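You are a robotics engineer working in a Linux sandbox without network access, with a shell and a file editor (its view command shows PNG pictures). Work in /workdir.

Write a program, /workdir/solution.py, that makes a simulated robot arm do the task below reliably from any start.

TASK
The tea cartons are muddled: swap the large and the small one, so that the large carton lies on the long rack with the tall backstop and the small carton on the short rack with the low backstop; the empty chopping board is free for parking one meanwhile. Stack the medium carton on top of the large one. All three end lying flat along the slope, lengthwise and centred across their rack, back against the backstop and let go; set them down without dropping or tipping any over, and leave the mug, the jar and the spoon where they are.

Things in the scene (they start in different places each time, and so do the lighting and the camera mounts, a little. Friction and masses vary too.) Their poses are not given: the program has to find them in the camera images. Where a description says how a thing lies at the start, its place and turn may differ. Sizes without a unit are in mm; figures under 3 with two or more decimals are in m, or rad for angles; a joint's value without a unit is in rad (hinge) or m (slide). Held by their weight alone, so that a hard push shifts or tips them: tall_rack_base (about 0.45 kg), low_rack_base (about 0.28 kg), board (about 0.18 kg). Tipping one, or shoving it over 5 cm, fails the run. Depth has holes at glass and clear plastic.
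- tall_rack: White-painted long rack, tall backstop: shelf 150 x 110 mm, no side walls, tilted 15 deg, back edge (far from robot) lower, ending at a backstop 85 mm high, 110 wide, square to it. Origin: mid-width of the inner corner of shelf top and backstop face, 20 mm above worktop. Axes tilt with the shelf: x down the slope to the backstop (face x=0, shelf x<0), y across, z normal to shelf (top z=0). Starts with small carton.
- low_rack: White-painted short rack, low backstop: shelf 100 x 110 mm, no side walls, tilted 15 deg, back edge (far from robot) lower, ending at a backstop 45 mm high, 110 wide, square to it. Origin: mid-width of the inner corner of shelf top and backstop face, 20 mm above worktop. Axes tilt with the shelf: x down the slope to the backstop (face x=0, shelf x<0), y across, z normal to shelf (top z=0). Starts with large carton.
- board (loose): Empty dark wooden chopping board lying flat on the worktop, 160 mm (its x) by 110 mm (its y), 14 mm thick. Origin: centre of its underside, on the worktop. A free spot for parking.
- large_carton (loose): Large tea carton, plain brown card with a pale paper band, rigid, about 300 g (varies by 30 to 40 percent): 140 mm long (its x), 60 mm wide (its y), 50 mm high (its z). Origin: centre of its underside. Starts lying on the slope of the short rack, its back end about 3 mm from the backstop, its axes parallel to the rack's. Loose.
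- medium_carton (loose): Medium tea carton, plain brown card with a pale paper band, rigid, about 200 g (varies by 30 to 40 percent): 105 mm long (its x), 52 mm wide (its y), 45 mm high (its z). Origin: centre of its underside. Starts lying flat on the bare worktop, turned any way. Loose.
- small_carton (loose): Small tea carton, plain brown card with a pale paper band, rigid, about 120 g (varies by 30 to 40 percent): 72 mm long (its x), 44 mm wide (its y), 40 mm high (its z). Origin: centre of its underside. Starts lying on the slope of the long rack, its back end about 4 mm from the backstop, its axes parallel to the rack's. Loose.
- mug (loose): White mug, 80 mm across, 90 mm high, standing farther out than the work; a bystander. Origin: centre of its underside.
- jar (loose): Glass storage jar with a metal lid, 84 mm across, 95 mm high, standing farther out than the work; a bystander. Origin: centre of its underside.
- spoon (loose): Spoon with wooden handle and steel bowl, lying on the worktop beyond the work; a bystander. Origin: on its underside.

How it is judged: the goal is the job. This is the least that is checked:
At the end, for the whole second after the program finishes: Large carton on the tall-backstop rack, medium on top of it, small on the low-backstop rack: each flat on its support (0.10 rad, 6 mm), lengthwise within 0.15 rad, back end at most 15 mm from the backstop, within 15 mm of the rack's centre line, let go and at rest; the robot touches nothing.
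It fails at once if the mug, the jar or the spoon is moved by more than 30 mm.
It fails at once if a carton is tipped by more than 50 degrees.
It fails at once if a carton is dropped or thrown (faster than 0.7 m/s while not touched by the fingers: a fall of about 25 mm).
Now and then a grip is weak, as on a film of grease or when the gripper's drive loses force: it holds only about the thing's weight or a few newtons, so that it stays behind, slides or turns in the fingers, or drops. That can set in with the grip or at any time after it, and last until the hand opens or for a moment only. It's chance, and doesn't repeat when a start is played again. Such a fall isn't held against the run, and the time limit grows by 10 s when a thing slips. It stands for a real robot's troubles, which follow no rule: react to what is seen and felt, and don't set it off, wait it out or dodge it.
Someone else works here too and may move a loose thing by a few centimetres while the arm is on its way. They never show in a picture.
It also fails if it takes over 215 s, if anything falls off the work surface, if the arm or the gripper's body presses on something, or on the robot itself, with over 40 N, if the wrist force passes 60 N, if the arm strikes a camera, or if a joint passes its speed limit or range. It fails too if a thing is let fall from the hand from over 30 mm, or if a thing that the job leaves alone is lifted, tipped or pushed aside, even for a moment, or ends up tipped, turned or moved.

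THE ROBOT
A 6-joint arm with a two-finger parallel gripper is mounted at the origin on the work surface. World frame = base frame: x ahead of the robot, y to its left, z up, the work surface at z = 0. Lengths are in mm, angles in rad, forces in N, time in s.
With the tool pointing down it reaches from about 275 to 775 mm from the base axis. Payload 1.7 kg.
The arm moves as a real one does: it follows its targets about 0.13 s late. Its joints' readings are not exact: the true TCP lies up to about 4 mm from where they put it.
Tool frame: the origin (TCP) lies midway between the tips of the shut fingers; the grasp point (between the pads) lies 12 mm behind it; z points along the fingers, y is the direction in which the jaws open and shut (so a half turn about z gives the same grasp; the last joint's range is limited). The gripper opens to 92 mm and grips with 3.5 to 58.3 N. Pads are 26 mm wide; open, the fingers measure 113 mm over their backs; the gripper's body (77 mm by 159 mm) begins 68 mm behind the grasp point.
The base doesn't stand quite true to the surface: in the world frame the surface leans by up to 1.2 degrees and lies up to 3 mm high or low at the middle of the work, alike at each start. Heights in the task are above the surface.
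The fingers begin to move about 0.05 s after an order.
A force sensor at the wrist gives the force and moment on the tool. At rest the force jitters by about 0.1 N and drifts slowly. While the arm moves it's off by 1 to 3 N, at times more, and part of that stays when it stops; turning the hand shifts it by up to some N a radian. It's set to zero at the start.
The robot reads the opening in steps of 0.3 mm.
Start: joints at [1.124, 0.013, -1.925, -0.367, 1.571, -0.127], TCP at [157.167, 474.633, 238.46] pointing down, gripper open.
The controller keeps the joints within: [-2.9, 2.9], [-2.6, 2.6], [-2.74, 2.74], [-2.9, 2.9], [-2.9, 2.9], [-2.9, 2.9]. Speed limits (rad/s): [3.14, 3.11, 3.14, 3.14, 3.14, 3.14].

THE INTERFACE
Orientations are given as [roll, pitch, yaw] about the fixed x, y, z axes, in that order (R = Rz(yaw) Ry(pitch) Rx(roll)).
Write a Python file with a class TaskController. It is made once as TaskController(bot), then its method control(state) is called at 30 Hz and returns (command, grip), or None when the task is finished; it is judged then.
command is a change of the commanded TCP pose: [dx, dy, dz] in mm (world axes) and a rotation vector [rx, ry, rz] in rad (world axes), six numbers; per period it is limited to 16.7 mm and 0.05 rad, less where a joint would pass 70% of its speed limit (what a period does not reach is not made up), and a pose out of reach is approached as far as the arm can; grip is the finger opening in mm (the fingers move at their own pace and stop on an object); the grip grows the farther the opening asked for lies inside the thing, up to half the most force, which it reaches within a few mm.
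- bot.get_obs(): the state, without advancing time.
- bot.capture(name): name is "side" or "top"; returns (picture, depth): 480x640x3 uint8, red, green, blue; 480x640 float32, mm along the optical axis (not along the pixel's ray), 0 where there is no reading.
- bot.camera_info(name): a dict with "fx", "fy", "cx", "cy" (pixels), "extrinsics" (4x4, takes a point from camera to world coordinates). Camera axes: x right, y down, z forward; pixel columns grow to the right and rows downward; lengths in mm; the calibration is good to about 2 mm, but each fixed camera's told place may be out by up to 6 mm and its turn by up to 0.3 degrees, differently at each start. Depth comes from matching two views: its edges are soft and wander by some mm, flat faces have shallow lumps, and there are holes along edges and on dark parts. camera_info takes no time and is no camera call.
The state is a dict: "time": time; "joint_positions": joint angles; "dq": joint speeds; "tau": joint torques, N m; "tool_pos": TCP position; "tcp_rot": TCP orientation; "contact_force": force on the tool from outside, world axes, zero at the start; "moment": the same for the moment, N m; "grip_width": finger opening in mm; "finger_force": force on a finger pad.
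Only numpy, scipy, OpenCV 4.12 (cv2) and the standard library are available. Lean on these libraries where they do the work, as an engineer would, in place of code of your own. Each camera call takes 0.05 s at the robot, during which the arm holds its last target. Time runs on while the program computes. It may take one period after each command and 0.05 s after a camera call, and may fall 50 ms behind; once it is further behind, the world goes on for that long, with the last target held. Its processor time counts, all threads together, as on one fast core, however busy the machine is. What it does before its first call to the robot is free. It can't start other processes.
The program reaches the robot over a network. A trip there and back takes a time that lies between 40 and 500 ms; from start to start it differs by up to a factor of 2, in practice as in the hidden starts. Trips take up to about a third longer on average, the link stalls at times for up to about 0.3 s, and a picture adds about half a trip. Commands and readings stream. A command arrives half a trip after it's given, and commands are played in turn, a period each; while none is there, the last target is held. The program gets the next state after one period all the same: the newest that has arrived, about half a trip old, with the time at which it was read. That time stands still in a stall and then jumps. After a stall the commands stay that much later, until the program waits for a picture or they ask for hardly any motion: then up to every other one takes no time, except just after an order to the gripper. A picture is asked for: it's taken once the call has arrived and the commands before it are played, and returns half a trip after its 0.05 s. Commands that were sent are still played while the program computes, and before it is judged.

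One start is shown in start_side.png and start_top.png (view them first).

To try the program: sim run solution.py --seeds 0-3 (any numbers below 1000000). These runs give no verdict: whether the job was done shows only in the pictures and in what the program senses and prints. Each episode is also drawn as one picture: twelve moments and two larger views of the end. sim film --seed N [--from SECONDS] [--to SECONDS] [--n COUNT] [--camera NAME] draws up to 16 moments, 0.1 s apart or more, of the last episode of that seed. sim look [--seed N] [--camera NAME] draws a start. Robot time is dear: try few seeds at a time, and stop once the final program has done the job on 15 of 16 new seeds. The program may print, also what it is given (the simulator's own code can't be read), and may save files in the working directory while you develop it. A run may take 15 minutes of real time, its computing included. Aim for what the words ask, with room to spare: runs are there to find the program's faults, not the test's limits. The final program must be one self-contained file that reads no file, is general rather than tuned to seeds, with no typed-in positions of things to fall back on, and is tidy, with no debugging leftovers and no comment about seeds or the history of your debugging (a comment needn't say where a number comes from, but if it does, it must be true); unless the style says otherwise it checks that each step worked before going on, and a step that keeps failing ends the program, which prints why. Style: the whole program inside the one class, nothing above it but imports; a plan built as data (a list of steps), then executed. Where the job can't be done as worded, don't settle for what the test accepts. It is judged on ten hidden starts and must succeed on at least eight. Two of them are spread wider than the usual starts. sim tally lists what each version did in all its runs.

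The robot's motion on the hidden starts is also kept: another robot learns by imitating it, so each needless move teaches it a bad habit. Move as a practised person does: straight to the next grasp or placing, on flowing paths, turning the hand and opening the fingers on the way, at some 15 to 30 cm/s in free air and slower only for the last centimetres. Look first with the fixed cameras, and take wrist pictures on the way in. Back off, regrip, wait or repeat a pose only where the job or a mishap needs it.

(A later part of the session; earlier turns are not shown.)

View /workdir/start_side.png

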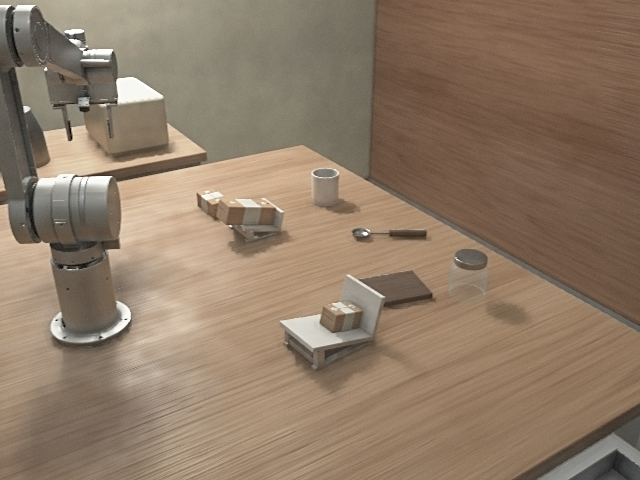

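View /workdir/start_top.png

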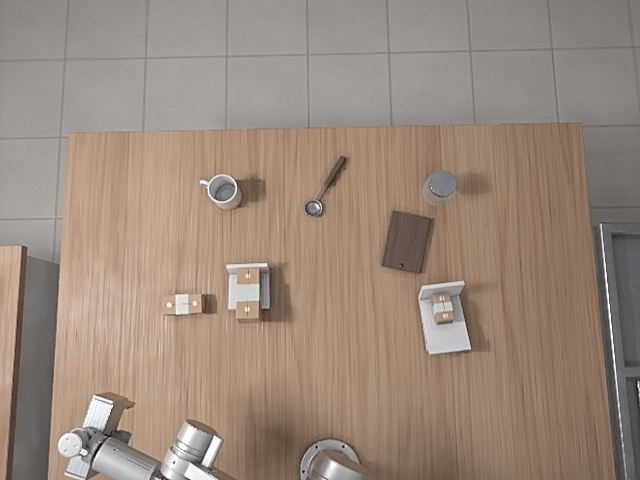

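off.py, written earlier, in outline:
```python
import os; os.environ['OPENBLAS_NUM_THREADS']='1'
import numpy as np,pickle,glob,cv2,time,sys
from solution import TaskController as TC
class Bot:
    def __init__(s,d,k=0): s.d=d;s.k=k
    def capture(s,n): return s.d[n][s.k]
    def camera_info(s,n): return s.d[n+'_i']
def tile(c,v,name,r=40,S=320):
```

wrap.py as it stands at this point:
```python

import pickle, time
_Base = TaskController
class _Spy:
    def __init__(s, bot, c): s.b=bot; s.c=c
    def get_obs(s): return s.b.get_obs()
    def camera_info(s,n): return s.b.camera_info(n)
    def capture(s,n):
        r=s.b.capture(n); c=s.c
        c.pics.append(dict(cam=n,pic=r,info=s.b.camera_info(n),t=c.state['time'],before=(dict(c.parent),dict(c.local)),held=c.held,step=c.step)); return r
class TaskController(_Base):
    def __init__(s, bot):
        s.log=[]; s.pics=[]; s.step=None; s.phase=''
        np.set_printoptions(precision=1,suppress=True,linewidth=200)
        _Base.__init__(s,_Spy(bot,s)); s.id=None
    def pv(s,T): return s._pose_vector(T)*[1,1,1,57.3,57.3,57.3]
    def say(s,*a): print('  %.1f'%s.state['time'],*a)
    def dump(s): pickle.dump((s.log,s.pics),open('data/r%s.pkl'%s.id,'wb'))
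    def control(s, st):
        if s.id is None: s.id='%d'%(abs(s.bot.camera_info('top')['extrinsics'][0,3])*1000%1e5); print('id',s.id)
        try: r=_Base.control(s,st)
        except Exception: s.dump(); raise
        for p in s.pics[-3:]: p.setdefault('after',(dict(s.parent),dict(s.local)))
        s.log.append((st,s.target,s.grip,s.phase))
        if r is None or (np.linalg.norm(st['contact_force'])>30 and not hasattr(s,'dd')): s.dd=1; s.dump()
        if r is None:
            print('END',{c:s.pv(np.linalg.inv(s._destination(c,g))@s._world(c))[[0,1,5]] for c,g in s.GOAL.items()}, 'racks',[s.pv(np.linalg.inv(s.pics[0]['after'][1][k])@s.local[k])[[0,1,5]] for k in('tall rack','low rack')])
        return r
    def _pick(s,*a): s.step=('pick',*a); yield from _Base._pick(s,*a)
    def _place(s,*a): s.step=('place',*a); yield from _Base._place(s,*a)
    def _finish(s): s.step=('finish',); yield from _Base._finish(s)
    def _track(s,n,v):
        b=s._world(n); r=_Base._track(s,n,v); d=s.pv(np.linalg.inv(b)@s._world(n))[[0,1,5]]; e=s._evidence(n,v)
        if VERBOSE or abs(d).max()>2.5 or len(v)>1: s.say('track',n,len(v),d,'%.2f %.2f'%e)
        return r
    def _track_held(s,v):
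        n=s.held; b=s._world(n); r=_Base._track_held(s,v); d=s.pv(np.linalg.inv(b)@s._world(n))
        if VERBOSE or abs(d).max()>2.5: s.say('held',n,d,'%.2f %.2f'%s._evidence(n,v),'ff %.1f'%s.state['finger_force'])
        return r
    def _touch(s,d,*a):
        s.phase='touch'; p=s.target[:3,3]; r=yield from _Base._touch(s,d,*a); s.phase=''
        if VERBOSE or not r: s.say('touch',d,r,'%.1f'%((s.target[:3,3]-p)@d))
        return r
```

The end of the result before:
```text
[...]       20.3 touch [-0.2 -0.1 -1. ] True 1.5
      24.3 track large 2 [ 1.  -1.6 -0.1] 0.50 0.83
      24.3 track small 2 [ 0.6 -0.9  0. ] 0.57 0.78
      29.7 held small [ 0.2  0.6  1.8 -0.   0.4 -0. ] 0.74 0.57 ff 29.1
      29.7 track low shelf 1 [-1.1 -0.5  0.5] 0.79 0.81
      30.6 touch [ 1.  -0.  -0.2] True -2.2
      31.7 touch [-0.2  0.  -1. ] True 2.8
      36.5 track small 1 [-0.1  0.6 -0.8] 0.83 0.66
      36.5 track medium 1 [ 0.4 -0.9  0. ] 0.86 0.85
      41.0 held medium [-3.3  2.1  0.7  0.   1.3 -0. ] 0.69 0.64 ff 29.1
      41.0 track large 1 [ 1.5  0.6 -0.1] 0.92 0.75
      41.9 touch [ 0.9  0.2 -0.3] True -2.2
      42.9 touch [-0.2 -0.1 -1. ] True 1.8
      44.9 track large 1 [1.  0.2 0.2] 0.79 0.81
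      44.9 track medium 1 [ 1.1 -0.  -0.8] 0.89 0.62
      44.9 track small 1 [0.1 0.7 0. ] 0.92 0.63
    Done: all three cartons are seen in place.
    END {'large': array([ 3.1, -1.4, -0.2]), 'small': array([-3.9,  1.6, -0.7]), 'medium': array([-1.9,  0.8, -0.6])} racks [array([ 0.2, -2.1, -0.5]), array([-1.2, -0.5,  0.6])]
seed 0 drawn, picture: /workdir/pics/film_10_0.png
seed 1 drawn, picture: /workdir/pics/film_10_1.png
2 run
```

View /workdir/pics/film_10_0.png

```bash
cd /workdir; python3 -c "import matplotlib" ; cat > tl.py <<'E'
import pickle,sys,numpy as np
np.set_printoptions(precision=1,suppress=True,linewidth=200,floatmode='fixed')
log,_=pickle.load(open('data/r%s.pkl'%sys.argv[1],'rb'))
for st,T,g,ph in log[::int(sys.argv[4])]:
    if float(sys.argv[2])<st['time']<float(sys.argv[3]): print('%.2f'%st['time'],st['tool_pos'],T[:3,3]-st['tool_pos'],'F',st['contact_force'],'M',st['moment']*100,'%.0f %.1f %.1f'%(g,st['grip_width'],st['finger_force']),ph)
E
python3 tl.py 51572 15.5 23 2; echo; python3 tl.py 33919 29.6 32.6 2
cat > ov.py <<'E'
from off import *
class B:
    def capture(s,n): return s.p['pic']
    def camera_info(s,n): return s.p['info']
def load(p,k='after'):
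    b=B();b.p=p;c=TC(b);c.parent,c.local=map(dict,p[k]);c.held=p['held'];return c,c._capture(p['cam'])
if __name__=='__main__':
  T=[]
  for i in sys.argv[1:]:
    for p in pickle.load(open('data/r%s.pkl'%i,'rb'))[1][2:]:
        c,v=load(p)
        for n in ([p['step'][1]] if len(p['step'])>1 else ['medium','small']):
            im=tile(c,v,n,45);cv2.putText(im,'%.1f %s'%(p['t'],' '.join(p['step'])),(3,15),0,.5,(0,255,255));T.append(im)
  T+=[T[0]*0]*(-len(T)%6)
  cv2.imwrite('a.png',np.vstack([np.hstack(T[i:i+6]) for i in range(0,len(T),6)]))
E
python3 ov.py 51572 33919
```

View /workdir/a.png

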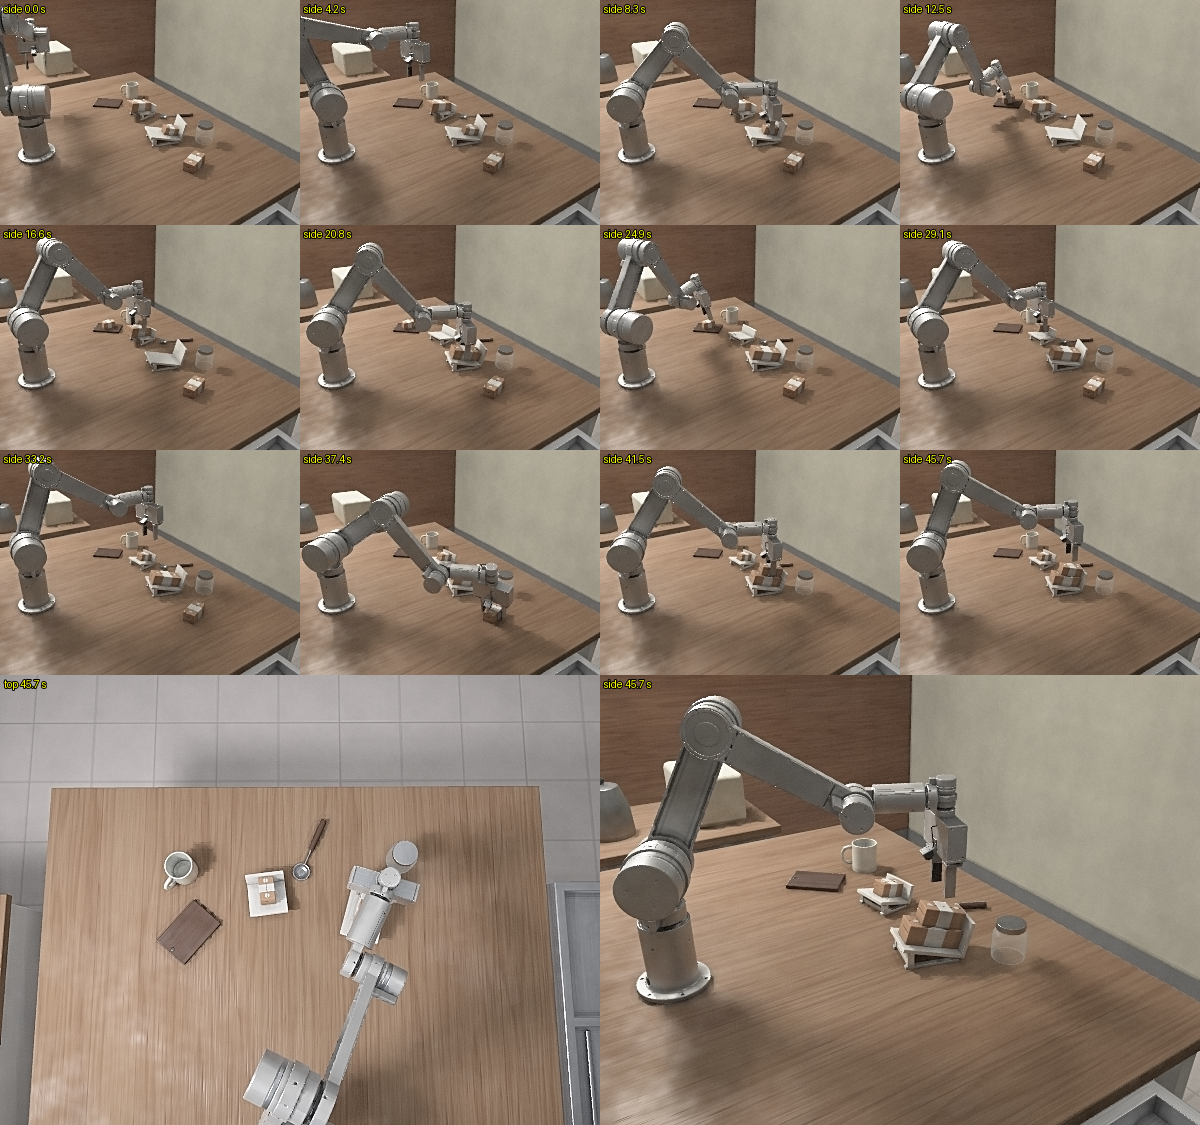

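```text
15.84 [581.9  84.2 105.1] [-0.2 -0.4 -2.3] F [ 0.9 -0.5 -0.1] M [-3.1 -4.2 -1.2] 92 91.8 0.0 
15.91 [581.9  84.2 104.8] [-0.2 -0.4 -5.2] F [ 0.9 -0.4 -0.0] M [-2.8 -3.6 -0.5] 92 91.8 0.0 
15.97 [581.9  84.1 104.6] [ -0.1  -0.4 -10.5] F [ 0.8 -0.4  0.1] M [-3.5 -2.7 -0.7] 92 91.8 0.0 
16.04 [581.8  84.1 104.6] [ -0.0  -0.5 -16.9] F [ 0.9 -0.8  0.1] M [-3.4 -3.8 -0.1] 92 91.8 0.0 
16.11 [581.8  84.1 104.5] [  0.1  -0.6 -23.5] F [ 0.9 -0.6 -0.0] M [-2.8 -4.9 -1.1] 92 91.8 0.0 
16.18 [581.8  84.1 104.4] [  0.1  -0.7 -30.1] F [ 0.8 -0.6  0.2] M [-2.6 -3.2 -0.9] 92 91.8 0.0 
16.24 [581.9  84.1 104.3] [  0.1  -0.8 -36.7] F [ 0.8 -0.7  0.3] M [-2.2 -3.0 -0.7] 92 91.8 0.0 
16.31 [582.1  84.1 103.7] [ -0.0  -0.9 -42.4] F [ 0.7 -1.0  0.5] M [-4.0 -3.2 -0.8] 92 91.8 0.0 
16.38 [582.4  84.1 101.7] [ -0.3  -1.0 -45.3] F [ 0.5 -1.1  0.5] M [-3.0 -3.6 -1.0] 92 91.8 0.0 
16.44 [582.6  84.1  97.4] [ -0.4  -1.0 -43.5] F [ 0.5 -1.2  0.5] M [-3.8 -4.6 -1.7] 92 91.8 0.0 
16.51 [582.3  84.1  91.0] [ -0.2  -1.0 -37.8] F [ 1.1 -0.4  0.5] M [-2.8 -4.2 -0.9] 92 91.8 0.0 
16.57 [581.9  84.0  83.7] [  0.3  -0.9 -30.5] F [ 0.6 -0.8  0.0] M [-3.4 -4.5 -1.3] 45 91.8 0.0 
16.64 [581.7  83.9  76.5] [  0.5  -0.8 -23.4] F [ 0.8 -0.5  0.2] M [-3.1 -3.6 -0.1] 45 91.8 0.0 
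16.71 [581.6  83.7  69.8] [  0.5  -0.6 -16.7] F [ 0.8 -0.3  0.1] M [-2.8 -3.8 -0.6] 45 91.8 0.0 
16.77 [581.7  83.6  63.8] [  0.5  -0.5 -10.7] F [ 0.6 -0.7  0.2] M [-3.4 -3.2 -0.8] 45 91.8 0.0 
16.84 [581.7  83.5  58.7] [ 0.4 -0.4 -5.6] F [ 1.4 -0.7 -0.1] M [-3.5 -4.1 -0.7] 45 91.8 0.0 
16.91 [581.6  83.4  55.0] [ 0.6 -0.3 -1.8] F [ 1.3 -0.9 -0.2] M [-4.3 -4.0 -2.3] 45 91.8 0.0 
16.98 [581.6  83.4  53.3] [ 0.6 -0.3 -0.2] F [ 0.7 -0.9 -0.2] M [-4.9 -3.8 -0.9] 45 91.8 0.0 
17.03 [581.9  83.3  53.3] [ 0.3 -0.2 -0.1] F [ 0.8 -1.0  0.3] M [-4.7 -4.4 -1.3] 45 84.6 0.0 
17.11 [582.1  83.3  53.5] [ 0.0 -0.2 -0.4] F [ 0.9 -0.7  0.5] M [-3.4 -4.3 -1.3] 45 67.3 0.0 
17.18 [582.1  83.2  53.5] [-0.0 -0.1  0.2] F [ 1.5 -0.5 -0.9] M [  0.8 -15.9   0.2] 45 59.8 29.1 
17.24 [582.1  83.2  53.5] [-0.0 -0.1  2.1] F [ 1.6 -0.5 -0.8] M [ -3.9 -16.3   0.1] 45 59.8 29.1 
17.31 [582.1  83.2  53.5] [-0.0 -0.3  6.7] F [ 1.4 -0.6 -0.9] M [ -3.5 -15.7  -0.2] 45 59.8 29.1 
17.38 [582.1  83.2  53.5] [-0.1 -1.2 14.3] F [ 1.6 -0.7 -0.8] M [ -2.9 -14.9  -0.2] 45 59.8 29.1 
17.44 [582.2  83.2  53.5] [-0.4 -3.8 24.7] F [ 1.5 -0.6 -0.8] M [ -3.2 -15.3   0.5] 45 59.8 29.1 
17.51 [582.1  83.2  53.5] [-1.1 -9.6 35.7] F [ 1.5 -0.8 -0.8] M [ -3.5 -15.3   0.2] 45 59.8 29.1 
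17.57 [582.1  83.2  53.5] [ -2.2 -19.2  44.8] F [ 1.3 -0.7 -0.8] M [ -2.6 -15.8  -0.8] 45 59.8 29.1 
17.64 [582.1  83.2  53.5] [ -3.7 -32.5  50.4] F [ 1.6 -0.7 -0.8] M [ -3.9 -15.9  -0.5] 45 59.8 29.1 
17.71 [581.9  83.2  53.6] [ -5.3 -48.5  52.2] F [ 1.0 -0.8 -2.7] M [ -2.2 -12.6  -1.0] 45 59.8 29.1 
17.77 [580.6  83.0  55.2] [ -6.1 -65.6  50.6] F [ 0.8 -0.4 -3.8] M [-1.2 -3.5 -0.1] 45 59.8 29.1 
17.84 [579.9  82.3  60.8] [ -7.3 -82.2  45.0] F [ 1.0 -0.1 -3.6] M [ 0.1 -4.3 -0.5] 45 59.8 29.1 
17.91 [579.6  80.3  70.0] [ -9.0 -97.6  35.8] F [ 1.0  0.3 -3.4] M [ 2.6 -5.4 -0.9] 45 59.8 29.1 
17.98 [579.6  76.1  81.0] [ -11.0 -110.7   24.8] F [ 0.3  0.7 -2.4] M [ 5.4 -3.5 -0.8] 45 59.8 29.1 
18.03 [580.1  69.7  91.0] [ -13.5 -121.7   14.8] F [ 0.5  0.2 -2.3] M [ 7.0 -3.8 -1.2] 45 59.8 29.1 
18.11 [580.6  57.5 101.7] [ -16.0 -126.9    4.2] F [ 0.9  0.2 -1.8] M [ 5.3 -7.5 -0.6] 45 59.8 29.1 
18.18 [579.6  43.2 106.6] [ -17.0 -130.0   -0.7] F [ 1.0 -0.6 -2.3] M [ 2.2 -6.3 -1.2] 45 59.8 29.1 
18.24 [577.3  26.9 107.6] [ -16.7 -131.1   -1.8] F [ 0.2 -1.3 -2.8] M [-1.0 -4.2 -0.3] 45 59.8 29.1 
18.31 [574.4   9.9 106.8] [ -15.8 -131.4   -1.0] F [ 1.0 -1.0 -2.3] M [-3.1 -3.3 -0.3] 45 59.8 29.1 
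18.37 [571.8  -5.2 105.9] [ -15.2 -133.7   -0.1] F [ 1.1 -1.0 -1.7] M [-4.2 -2.6 -1.3] 45 59.8 29.1 
18.44 [569.2 -24.7 105.4] [ -14.5 -131.3    0.2] F [ 0.2 -0.2 -2.6] M [-4.2 -3.9 -1.1] 45 59.8 29.1 
18.51 [567.3 -42.1 105.5] [ -14.4 -129.4   -1.5] F [ 0.7 -0.7 -2.8] M [-4.7 -5.5 -1.2] 45 59.8 29.1 
18.57 [565.3 -59.4 105.6] [ -13.9 -124.7   -5.3] F [ 0.4 -0.6 -2.2] M [-5.2 -5.6 -2.1] 45 59.8 29.1 
18.64 [563.2 -76.7 105.7] [ -12.8 -116.0  -11.2] F [ 0.6 -0.3 -2.7] M [-5.6 -5.6 -1.4] 45 59.8 29.1 
18.71 [560.6 -93.9 105.7] [ -10.7 -102.8  -17.8] F [ 1.1 -0.5 -2.6] M [-4.6 -1.6 -1.0] 45 59.8 29.1 
18.77 [ 558.5 -111.2  106.6] [ -8.7 -86.6 -23.3] F [ 1.0 -1.0 -1.9] M [-3.7 -2.5 -0.8] 45 59.8 29.1 
18.84 [ 557.2 -128.7  108.1] [ -7.4 -69.2 -26.8] F [ 0.5 -0.2 -2.7] M [-6.6 -4.7 -2.5] 45 59.8 29.1 
18.91 [ 555.7 -146.0  108.6] [ -5.9 -52.0 -27.8] F [ 1.4 -1.3 -2.3] M [-7.4 -4.5 -1.6] 45 59.8 29.1 
18.98 [ 553.9 -162.1  107.8] [ -4.2 -35.8 -27.0] F [ 0.5 -1.7 -2.5] M [-11.5  -4.5  -2.2] 45 59.8 29.1 
19.04 [ 551.8 -175.9  104.7] [ -2.0 -22.1 -23.9] F [ 0.2 -2.2 -2.3] M [-13.8  -1.8  -0.6] 45 59.8 29.1 
19.11 [ 550.7 -186.5  100.1] [ -0.9 -11.4 -19.3] F [ 0.5 -2.5 -1.9] M [-15.9  -2.5  -2.5] 45 59.8 29.1 
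19.73 [ 549.7 -197.4   81.3] [ 0.1 -0.7 -1.6] F [ 1.0 -1.1 -2.3] M [-5.3 -4.1 -1.1] 45 59.8 29.1 
19.81 [ 549.7 -197.5   81.4] [ 0.4 -1.2 -4.7] F [ 1.1 -1.1 -2.7] M [-5.4 -3.7 -1.1] 45 59.8 29.1 
19.87 [ 549.8 -197.6   81.4] [  1.0  -2.2 -10.0] F [ 0.9 -1.4 -2.5] M [-5.0 -4.2 -0.5] 45 59.8 29.1 
19.94 [ 549.9 -197.7   81.6] [  2.2  -3.5 -16.3] F [ 0.9 -1.0 -2.5] M [-5.9 -4.4 -1.8] 45 59.8 29.1 
20.00 [ 549.9 -197.7   81.6] [  4.3  -4.7 -21.4] F [ 1.0 -1.1 -2.5] M [-5.4 -4.7 -2.3] 45 59.8 29.1 
20.07 [ 549.9 -197.7   81.6] [  6.3  -5.5 -24.2] F [ 0.9 -1.1 -2.5] M [-4.8 -4.2 -1.3] 45 59.8 29.1 
20.14 [ 550.1 -197.8   81.5] [  7.0  -5.7 -24.9] F [ 0.8 -1.3 -2.3] M [-5.1 -3.5 -1.2] 45 59.8 29.1 
20.21 [ 550.3 -198.0   81.0] [  6.9  -5.5 -24.5] F [ 0.8 -1.0 -2.3] M [-4.6 -3.5 -2.0] 45 59.8 29.1 
20.27 [ 550.7 -198.5   79.6] [  6.9  -5.2 -23.1] F [ 1.0 -1.2 -2.0] M [-4.6 -2.6 -1.7] 45 59.8 29.1 touch
20.34 [ 551.4 -199.4   75.3] [  6.6  -4.3 -19.0] F [ 1.0 -1.4 -2.0] M [-5.8 -3.0 -0.9] 45 59.8 29.1 touch
20.41 [ 552.1 -200.5   69.4] [  6.2  -3.4 -13.2] F [ 0.7 -0.8 -2.3] M [-6.5 -2.8 -1.5] 45 59.8 29.1 touch
20.48 [ 553.0 -201.4   62.9] [ 5.7 -2.6 -6.8] F [ 0.7 -1.2 -2.8] M [-4.2 -4.0 -1.4] 45 59.8 29.1 touch
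20.54 [ 554.3 -202.1   58.0] [ 4.7 -1.9 -2.0] F [ 1.0 -1.2 -3.0] M [-5.8 -4.7 -1.2] 45 59.8 29.1 touch
20.61 [ 555.6 -202.8   55.9] [ 3.8 -1.4  0.0] F [ 1.3 -1.1 -3.2] M [-6.0 -5.5 -1.0] 45 59.8 29.1 touch
20.68 [ 556.6 -203.3   55.9] [ 3.2 -1.1 -0.1] F [ 1.2 -1.2 -3.0] M [-5.5 -5.8 -1.7] 45 59.8 29.1 touch
20.74 [ 557.3 -203.6   56.6] [ 2.8 -0.8 -0.9] F [ 0.7 -1.2 -2.8] M [-6.5 -3.1 -1.4] 45 59.8 29.1 touch
20.81 [ 557.9 -203.9   57.1] [ 2.7 -0.7 -1.5] F [ 0.6 -1.1 -2.6] M [-5.5 -3.2 -1.5] 45 59.8 29.1 touch
20.87 [ 558.3 -204.1   57.5] [ 2.6 -0.5 -2.0] F [ 0.8 -1.1 -2.6] M [-5.1 -2.6 -2.2] 45 59.8 29.1 touch
20.94 [ 558.8 -204.3   57.6] [-0.5  0.5 -1.6] F [-0.6 -0.5 -1.7] M [10.3 22.0 -2.1] 45 59.8 29.1 touch
21.01 [ 559.2 -204.5   57.4] [-1.0  0.7 -1.7] F [-0.6 -0.3 -1.7] M [ 6.4 20.0 -3.1] 45 59.8 29.1 touch
21.07 [ 559.6 -204.7   57.2] [-1.4  0.9 -1.9] F [-0.2 -0.4 -1.8] M [ 6.5 20.8 -3.6] 45 59.8 29.1 touch
21.14 [ 560.0 -204.9   57.0] [-1.9  1.1 -2.2] F [-0.5 -0.3 -1.5] M [ 7.8 21.1 -2.5] 45 59.8 29.1 touch
21.20 [ 560.2 -205.0   56.8] [-2.3  1.3 -2.4] F [-0.4 -0.5 -1.4] M [ 3.5 20.7 -3.2] 45 59.8 29.1 touch
21.27 [ 560.5 -205.1   56.5] [-2.7  1.4 -2.5] F [-0.4 -0.3 -1.4] M [ 3.0 21.7 -3.5] 45 59.8 29.1 touch
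21.34 [ 560.6 -205.2   56.5] [-2.8  1.5 -2.8] F [ 0.0 -0.9 -1.8] M [-1.8 13.8 -4.2] 45 59.8 29.1 touch
21.41 [ 560.0 -204.9   55.9] [-2.3  1.2 -2.6] F [ 0.9 -0.6 -2.0] M [-6.5 -5.5 -1.4] 45 59.8 29.1 touch
21.47 [ 558.8 -204.3   54.7] [-1.3  0.7 -1.8] F [ 0.8 -1.2 -2.8] M [-5.4 -2.7 -0.4] 45 59.8 29.1 touch
21.54 [ 558.3 -204.1   54.3] [-0.4  0.3  0.1] F [ 1.6 -1.4 -1.3] M [-11.8  -9.7  -0.1] 86 59.8 29.1 
21.60 [ 558.2 -204.0   54.4] [-0.3  0.3  0.1] F [ 2.4 -1.6 -0.9] M [-14.8 -15.6   1.9] 86 59.8 29.1 
21.68 [ 558.1 -204.0   54.4] [-0.2  0.2  0.0] F [ 2.2 -1.6 -1.0] M [-15.2 -15.2   0.9] 86 59.8 29.1 
21.73 [ 558.1 -204.0   54.4] [-0.2  0.2  0.0] F [ 2.5 -1.5 -0.7] M [-14.9 -17.1   2.8] 86 59.8 29.1 
21.81 [ 558.1 -204.0   54.4] [-0.2  0.2  0.0] F [ 2.6 -1.6 -0.3] M [-16.0 -18.8   1.5] 86 59.8 29.1 
21.87 [ 558.1 -204.0   54.4] [-0.2  0.2  0.0] F [ 2.9 -1.7  0.1] M [-17.5 -20.4   1.7] 86 59.8 29.1 
21.94 [ 558.1 -203.9   54.4] [-0.1  0.2  0.3] F [ 2.9 -1.6  0.3] M [-16.8 -21.5   1.8] 86 59.8 29.1 
22.01 [ 558.1 -204.0   54.6] [-0.2  0.2  1.2] F [ 1.0 -0.9 -0.0] M [-5.3 -2.9 -1.1] 86 68.8 0.0 
22.07 [ 558.2 -204.0   55.0] [-0.3  0.4  4.0] F [ 0.9 -1.1  0.1] M [-5.4 -3.4 -1.8] 86 81.0 0.0 
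22.14 [ 558.2 -204.0   55.1] [-0.3  0.6  9.8] F [ 1.2 -1.0  0.1] M [-4.3 -4.0 -1.2] 86 84.9 0.0 
22.21 [ 558.0 -203.9   55.0] [-0.3  1.6 19.2] F [ 1.1 -1.2 -0.1] M [-4.8 -4.0 -2.0] 86 85.8 0.0 
22.27 [ 557.9 -203.9   54.9] [-0.4  4.1 31.4] F [ 0.8 -1.1 -0.0] M [-4.9 -3.2 -1.3] 86 85.8 0.0 
22.34 [ 557.9 -203.8   54.8] [-0.9  9.6 45.6] F [ 1.2 -0.9 -0.0] M [-5.3 -3.7 -1.2] 86 86.1 0.0 
22.41 [ 557.7 -203.8   54.8] [-1.7 19.0 59.4] F [ 1.1 -1.0 -0.1] M [-4.3 -3.5 -1.2] 86 86.1 0.0 
22.48 [ 557.5 -203.7   55.4] [-2.8 32.2 70.0] F [ 1.2 -1.1 -0.2] M [-5.1 -4.8 -1.4] 86 86.1 0.0 
22.54 [ 557.1 -203.5   57.3] [-4.0 48.2 75.7] F [ 1.0 -1.2 -0.6] M [-4.9 -3.3 -1.5] 86 86.1 0.0 
22.61 [ 556.6 -203.1   61.3] [-5.2 65.6 76.0] F [ 0.2 -1.4 -0.3] M [-7.3 -3.5 -1.1] 86 86.1 0.0 
22.68 [ 556.2 -202.1   68.6] [-6.6 82.9 70.3] F [ 0.8 -1.8 -0.8] M [-6.7 -4.4 -0.4] 86 86.1 0.0 
22.74 [ 556.3 -200.1   79.2] [-8.4 99.3 59.7] F [ 0.6 -1.4  0.1] M [-8.2 -2.8 -1.6] 86 86.1 0.0 
22.81 [ 557.0 -196.5   93.2] [-11.0 114.0  45.7] F [ 0.7 -1.7 -0.5] M [-11.0  -4.1  -0.8] 86 86.1 0.0 
22.88 [ 557.6 -189.7  108.3] [-13.4 125.5  30.7] F [ 1.7 -1.1  0.1] M [-10.2  -4.2  -1.5] 85 86.1 0.0 
22.93 [ 557.3 -180.4  120.1] [-14.9 134.5  18.9] F [ 0.4 -0.7  1.0] M [-10.5  -3.1  -2.2] 84 86.1 0.0 

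29.73 [465.7 282.5  68.1] [-0.5 -0.1 -2.3] F [-0.8  0.2 -1.1] M [-1.1  0.7 -0.8] 29 44.0 29.1 
29.80 [465.6 282.6  67.8] [-0.3 -0.4 -5.2] F [-0.9 -0.1 -1.1] M [-1.1  0.2 -1.3] 29 44.0 29.1 
29.88 [465.4 282.7  67.6] [  0.0  -0.8 -10.4] F [-0.8 -0.1 -1.2] M [-2.4 -0.0 -0.6] 29 44.0 29.1 
29.94 [465.4 282.7  67.5] [  0.9  -1.3 -16.7] F [-0.8  0.0 -1.0] M [-1.5 -0.8 -0.6] 29 44.0 29.1 
30.00 [465.4 282.7  67.4] [  2.7  -1.7 -22.0] F [-0.7  0.0 -1.2] M [-1.6 -0.3 -0.6] 29 44.0 29.1 
30.07 [465.3 282.7  67.4] [  4.7  -2.0 -24.9] F [-0.7 -0.1 -0.9] M [-1.7 -0.1 -1.7] 29 44.0 29.1 
30.13 [465.4 282.8  67.3] [  5.6  -2.1 -25.7] F [-0.8 -0.0 -1.2] M [-1.4 -0.0 -1.0] 29 44.0 29.1 
30.21 [466.0 283.1  66.8] [  5.1  -2.4 -25.3] F [-0.9  0.2 -1.1] M [-1.1  0.6 -0.8] 29 44.0 29.1 
30.27 [466.9 283.4  65.3] [  4.7  -2.8 -23.9] F [-0.7  0.1 -0.6] M [-1.5  0.0 -1.5] 29 44.0 29.1 touch
30.34 [467.7 283.8  60.6] [  4.2  -3.2 -19.3] F [-0.4  0.1 -0.6] M [-1.0 -1.3 -1.8] 29 44.0 29.1 touch
30.41 [467.5 283.6  53.8] [  4.8  -2.9 -12.6] F [-0.3  0.4 -1.2] M [-2.0  0.6 -0.5] 29 44.0 29.1 touch
30.48 [466.7 283.0  46.6] [ 6.0 -2.4 -5.5] F [-0.2  0.1 -1.1] M [-0.3 -1.1 -0.0] 29 44.0 29.1 touch
30.54 [466.4 282.4  41.5] [ 2.7 -1.6  0.6] F [-3.0 -1.7 14.0] M [ 3.0 33.1 -4.3] 29 43.7 29.1 touch
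30.61 [468.5 282.5  41.1] [ 0.4 -1.7  0.6] F [-1.0  0.3  1.2] M [ 6.7 10.7 -0.7] 29 43.7 29.1 touch
30.68 [469.5 282.1  41.0] [-0.6 -1.3  0.3] F [-0.7  0.1 -1.2] M [-0.8 -0.5 -0.5] 29 43.7 29.1 touch
30.74 [470.2 281.7  41.2] [-1.4 -0.8 -0.3] F [-1.1  0.1 -1.2] M [-1.7  0.5 -1.1] 29 43.7 29.1 touch
30.80 [470.8 281.4  41.4] [-2.2 -0.6 -0.9] F [-0.9 -0.0 -0.9] M [-1.5 -0.0  0.6] 29 43.7 29.1 touch
30.88 [471.8 281.3  41.7] [-3.2 -0.4 -1.6] F [-0.9  0.1 -1.1] M [-2.6  0.5  0.2] 29 43.7 29.1 touch
30.94 [472.2 281.1  41.8] [-3.7 -0.3 -2.0] F [-0.9  0.3 -1.4] M [ 1.1  0.3 -0.6] 29 43.7 29.1 touch
31.00 [471.8 281.0  41.5] [-3.4 -0.2 -2.1] F [-0.5 -0.1 -0.9] M [-1.4 -2.6 -0.7] 29 43.7 29.1 touch
31.07 [470.5 280.4  40.6] [-2.2  0.5 -1.6] F [0.5 0.4 1.2] M [ 11.1 -13.2  -3.8] 29 43.7 29.1 touch
31.14 [470.1 280.2  40.7] [-2.0  0.6 -2.1] F [-0.3  0.1 -0.1] M [  4.0 -11.1  -1.9] 29 43.7 29.1 touch
31.21 [469.9 280.1  40.7] [-1.8  0.7 -2.5] F [0.0 0.4 0.1] M [  4.6 -11.4  -2.1] 29 43.7 29.1 touch
31.27 [469.8 280.1  40.7] [-1.9  0.8 -3.0] F [ 0.3 -0.2  0.5] M [  3.7 -14.8  -2.0] 29 43.7 29.1 touch
31.34 [469.8 280.1  40.8] [-1.9  0.8 -3.4] F [0.1 0.1 0.6] M [  2.6 -15.4  -2.5] 29 43.7 29.1 touch
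31.41 [469.8 280.0  40.8] [-2.0  0.8 -3.8] F [ 0.4 -0.1  0.5] M [  2.6 -15.0  -1.9] 29 43.7 29.1 touch
31.48 [469.8 280.1  40.8] [-2.1  0.8 -4.2] F [ 0.3 -0.2  0.6] M [ -2.3 -15.3  -2.3] 29 44.0 29.1 touch
31.54 [469.6 280.2  40.9] [-2.1  0.6 -4.6] F [ 0.2 -0.5  0.7] M [-10.6 -12.7   0.4] 29 44.0 29.1 touch
31.60 [469.5 280.5  40.9] [-2.0  0.3 -5.1] F [-0.2 -0.6  0.6] M [-10.1 -11.0  -0.3] 29 44.0 29.1 touch
31.67 [469.4 280.8  40.9] [-2.0  0.0 -5.5] F [-0.0 -0.8  1.0] M [-13.3 -11.7   0.7] 29 44.0 29.1 touch
31.74 [469.5 281.1  40.8] [-1.1 -0.3 -1.5] F [-0.4 -1.9  5.6] M [-25.5  10.2   3.0] 70 44.0 29.1 
31.81 [469.7 281.3  40.6] [-1.3 -0.5 -1.3] F [-0.7 -1.8  9.2] M [-23.2  25.9   4.2] 70 44.0 29.1 
31.88 [469.8 281.5  40.6] [-1.5 -0.7 -1.2] F [-0.8 -1.8 10.8] M [-24.4  31.6   3.7] 70 44.0 29.1 
31.93 [470.0 281.6  40.5] [-1.6 -0.8 -1.2] F [-0.7 -1.8 11.5] M [-22.9  34.9   2.3] 70 44.0 29.1 
32.00 [470.1 281.8  40.5] [-1.8 -1.0 -1.2] F [-0.7 -1.9 12.7] M [-23.1  38.1   2.8] 70 44.0 29.1 
32.08 [470.3 281.9  40.4] [-2.0 -1.1 -1.1] F [-0.1 -1.5 13.0] M [-22.4  24.8   1.3] 70 44.0 29.1 
32.13 [470.2 281.9  40.3] [-1.9 -1.1 -0.6] F [0.6 0.3 2.6] M [  1.7 -12.0  -0.3] 70 44.3 0.0 
32.33 [467.7 280.7  37.8] [0.7 0.1 3.6] F [-1.1 -0.1  0.4] M [-1.1  0.2 -1.1] 70 68.8 0.0 
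32.38 [467.7 280.7  38.0] [0.7 0.1 6.8] F [-0.8  0.1  0.1] M [-0.9 -0.3 -1.4] 70 69.7 0.0 
32.45 [467.7 280.8  38.4] [ 0.6 -0.0 12.0] F [-1.0  0.1  0.2] M [-1.7 -0.1  0.3] 70 70.0 0.0 
32.52 [467.8 280.8  38.8] [ 0.6 -0.2 20.5] F [-1.0  0.1  0.3] M [-1.1 -0.0  0.1] 70 70.0 0.0 
32.58 [467.9 280.8  39.0] [ 0.6 -0.6 32.7] F [-1.1  0.1  0.4] M [-1.5  0.1 -0.7] 70 70.0 0.0 
Traceback (most recent call last):
  File "<string>", line 1, in <module>
    import matplotlib
ModuleNotFoundError: No module named 'matplotlib'
```

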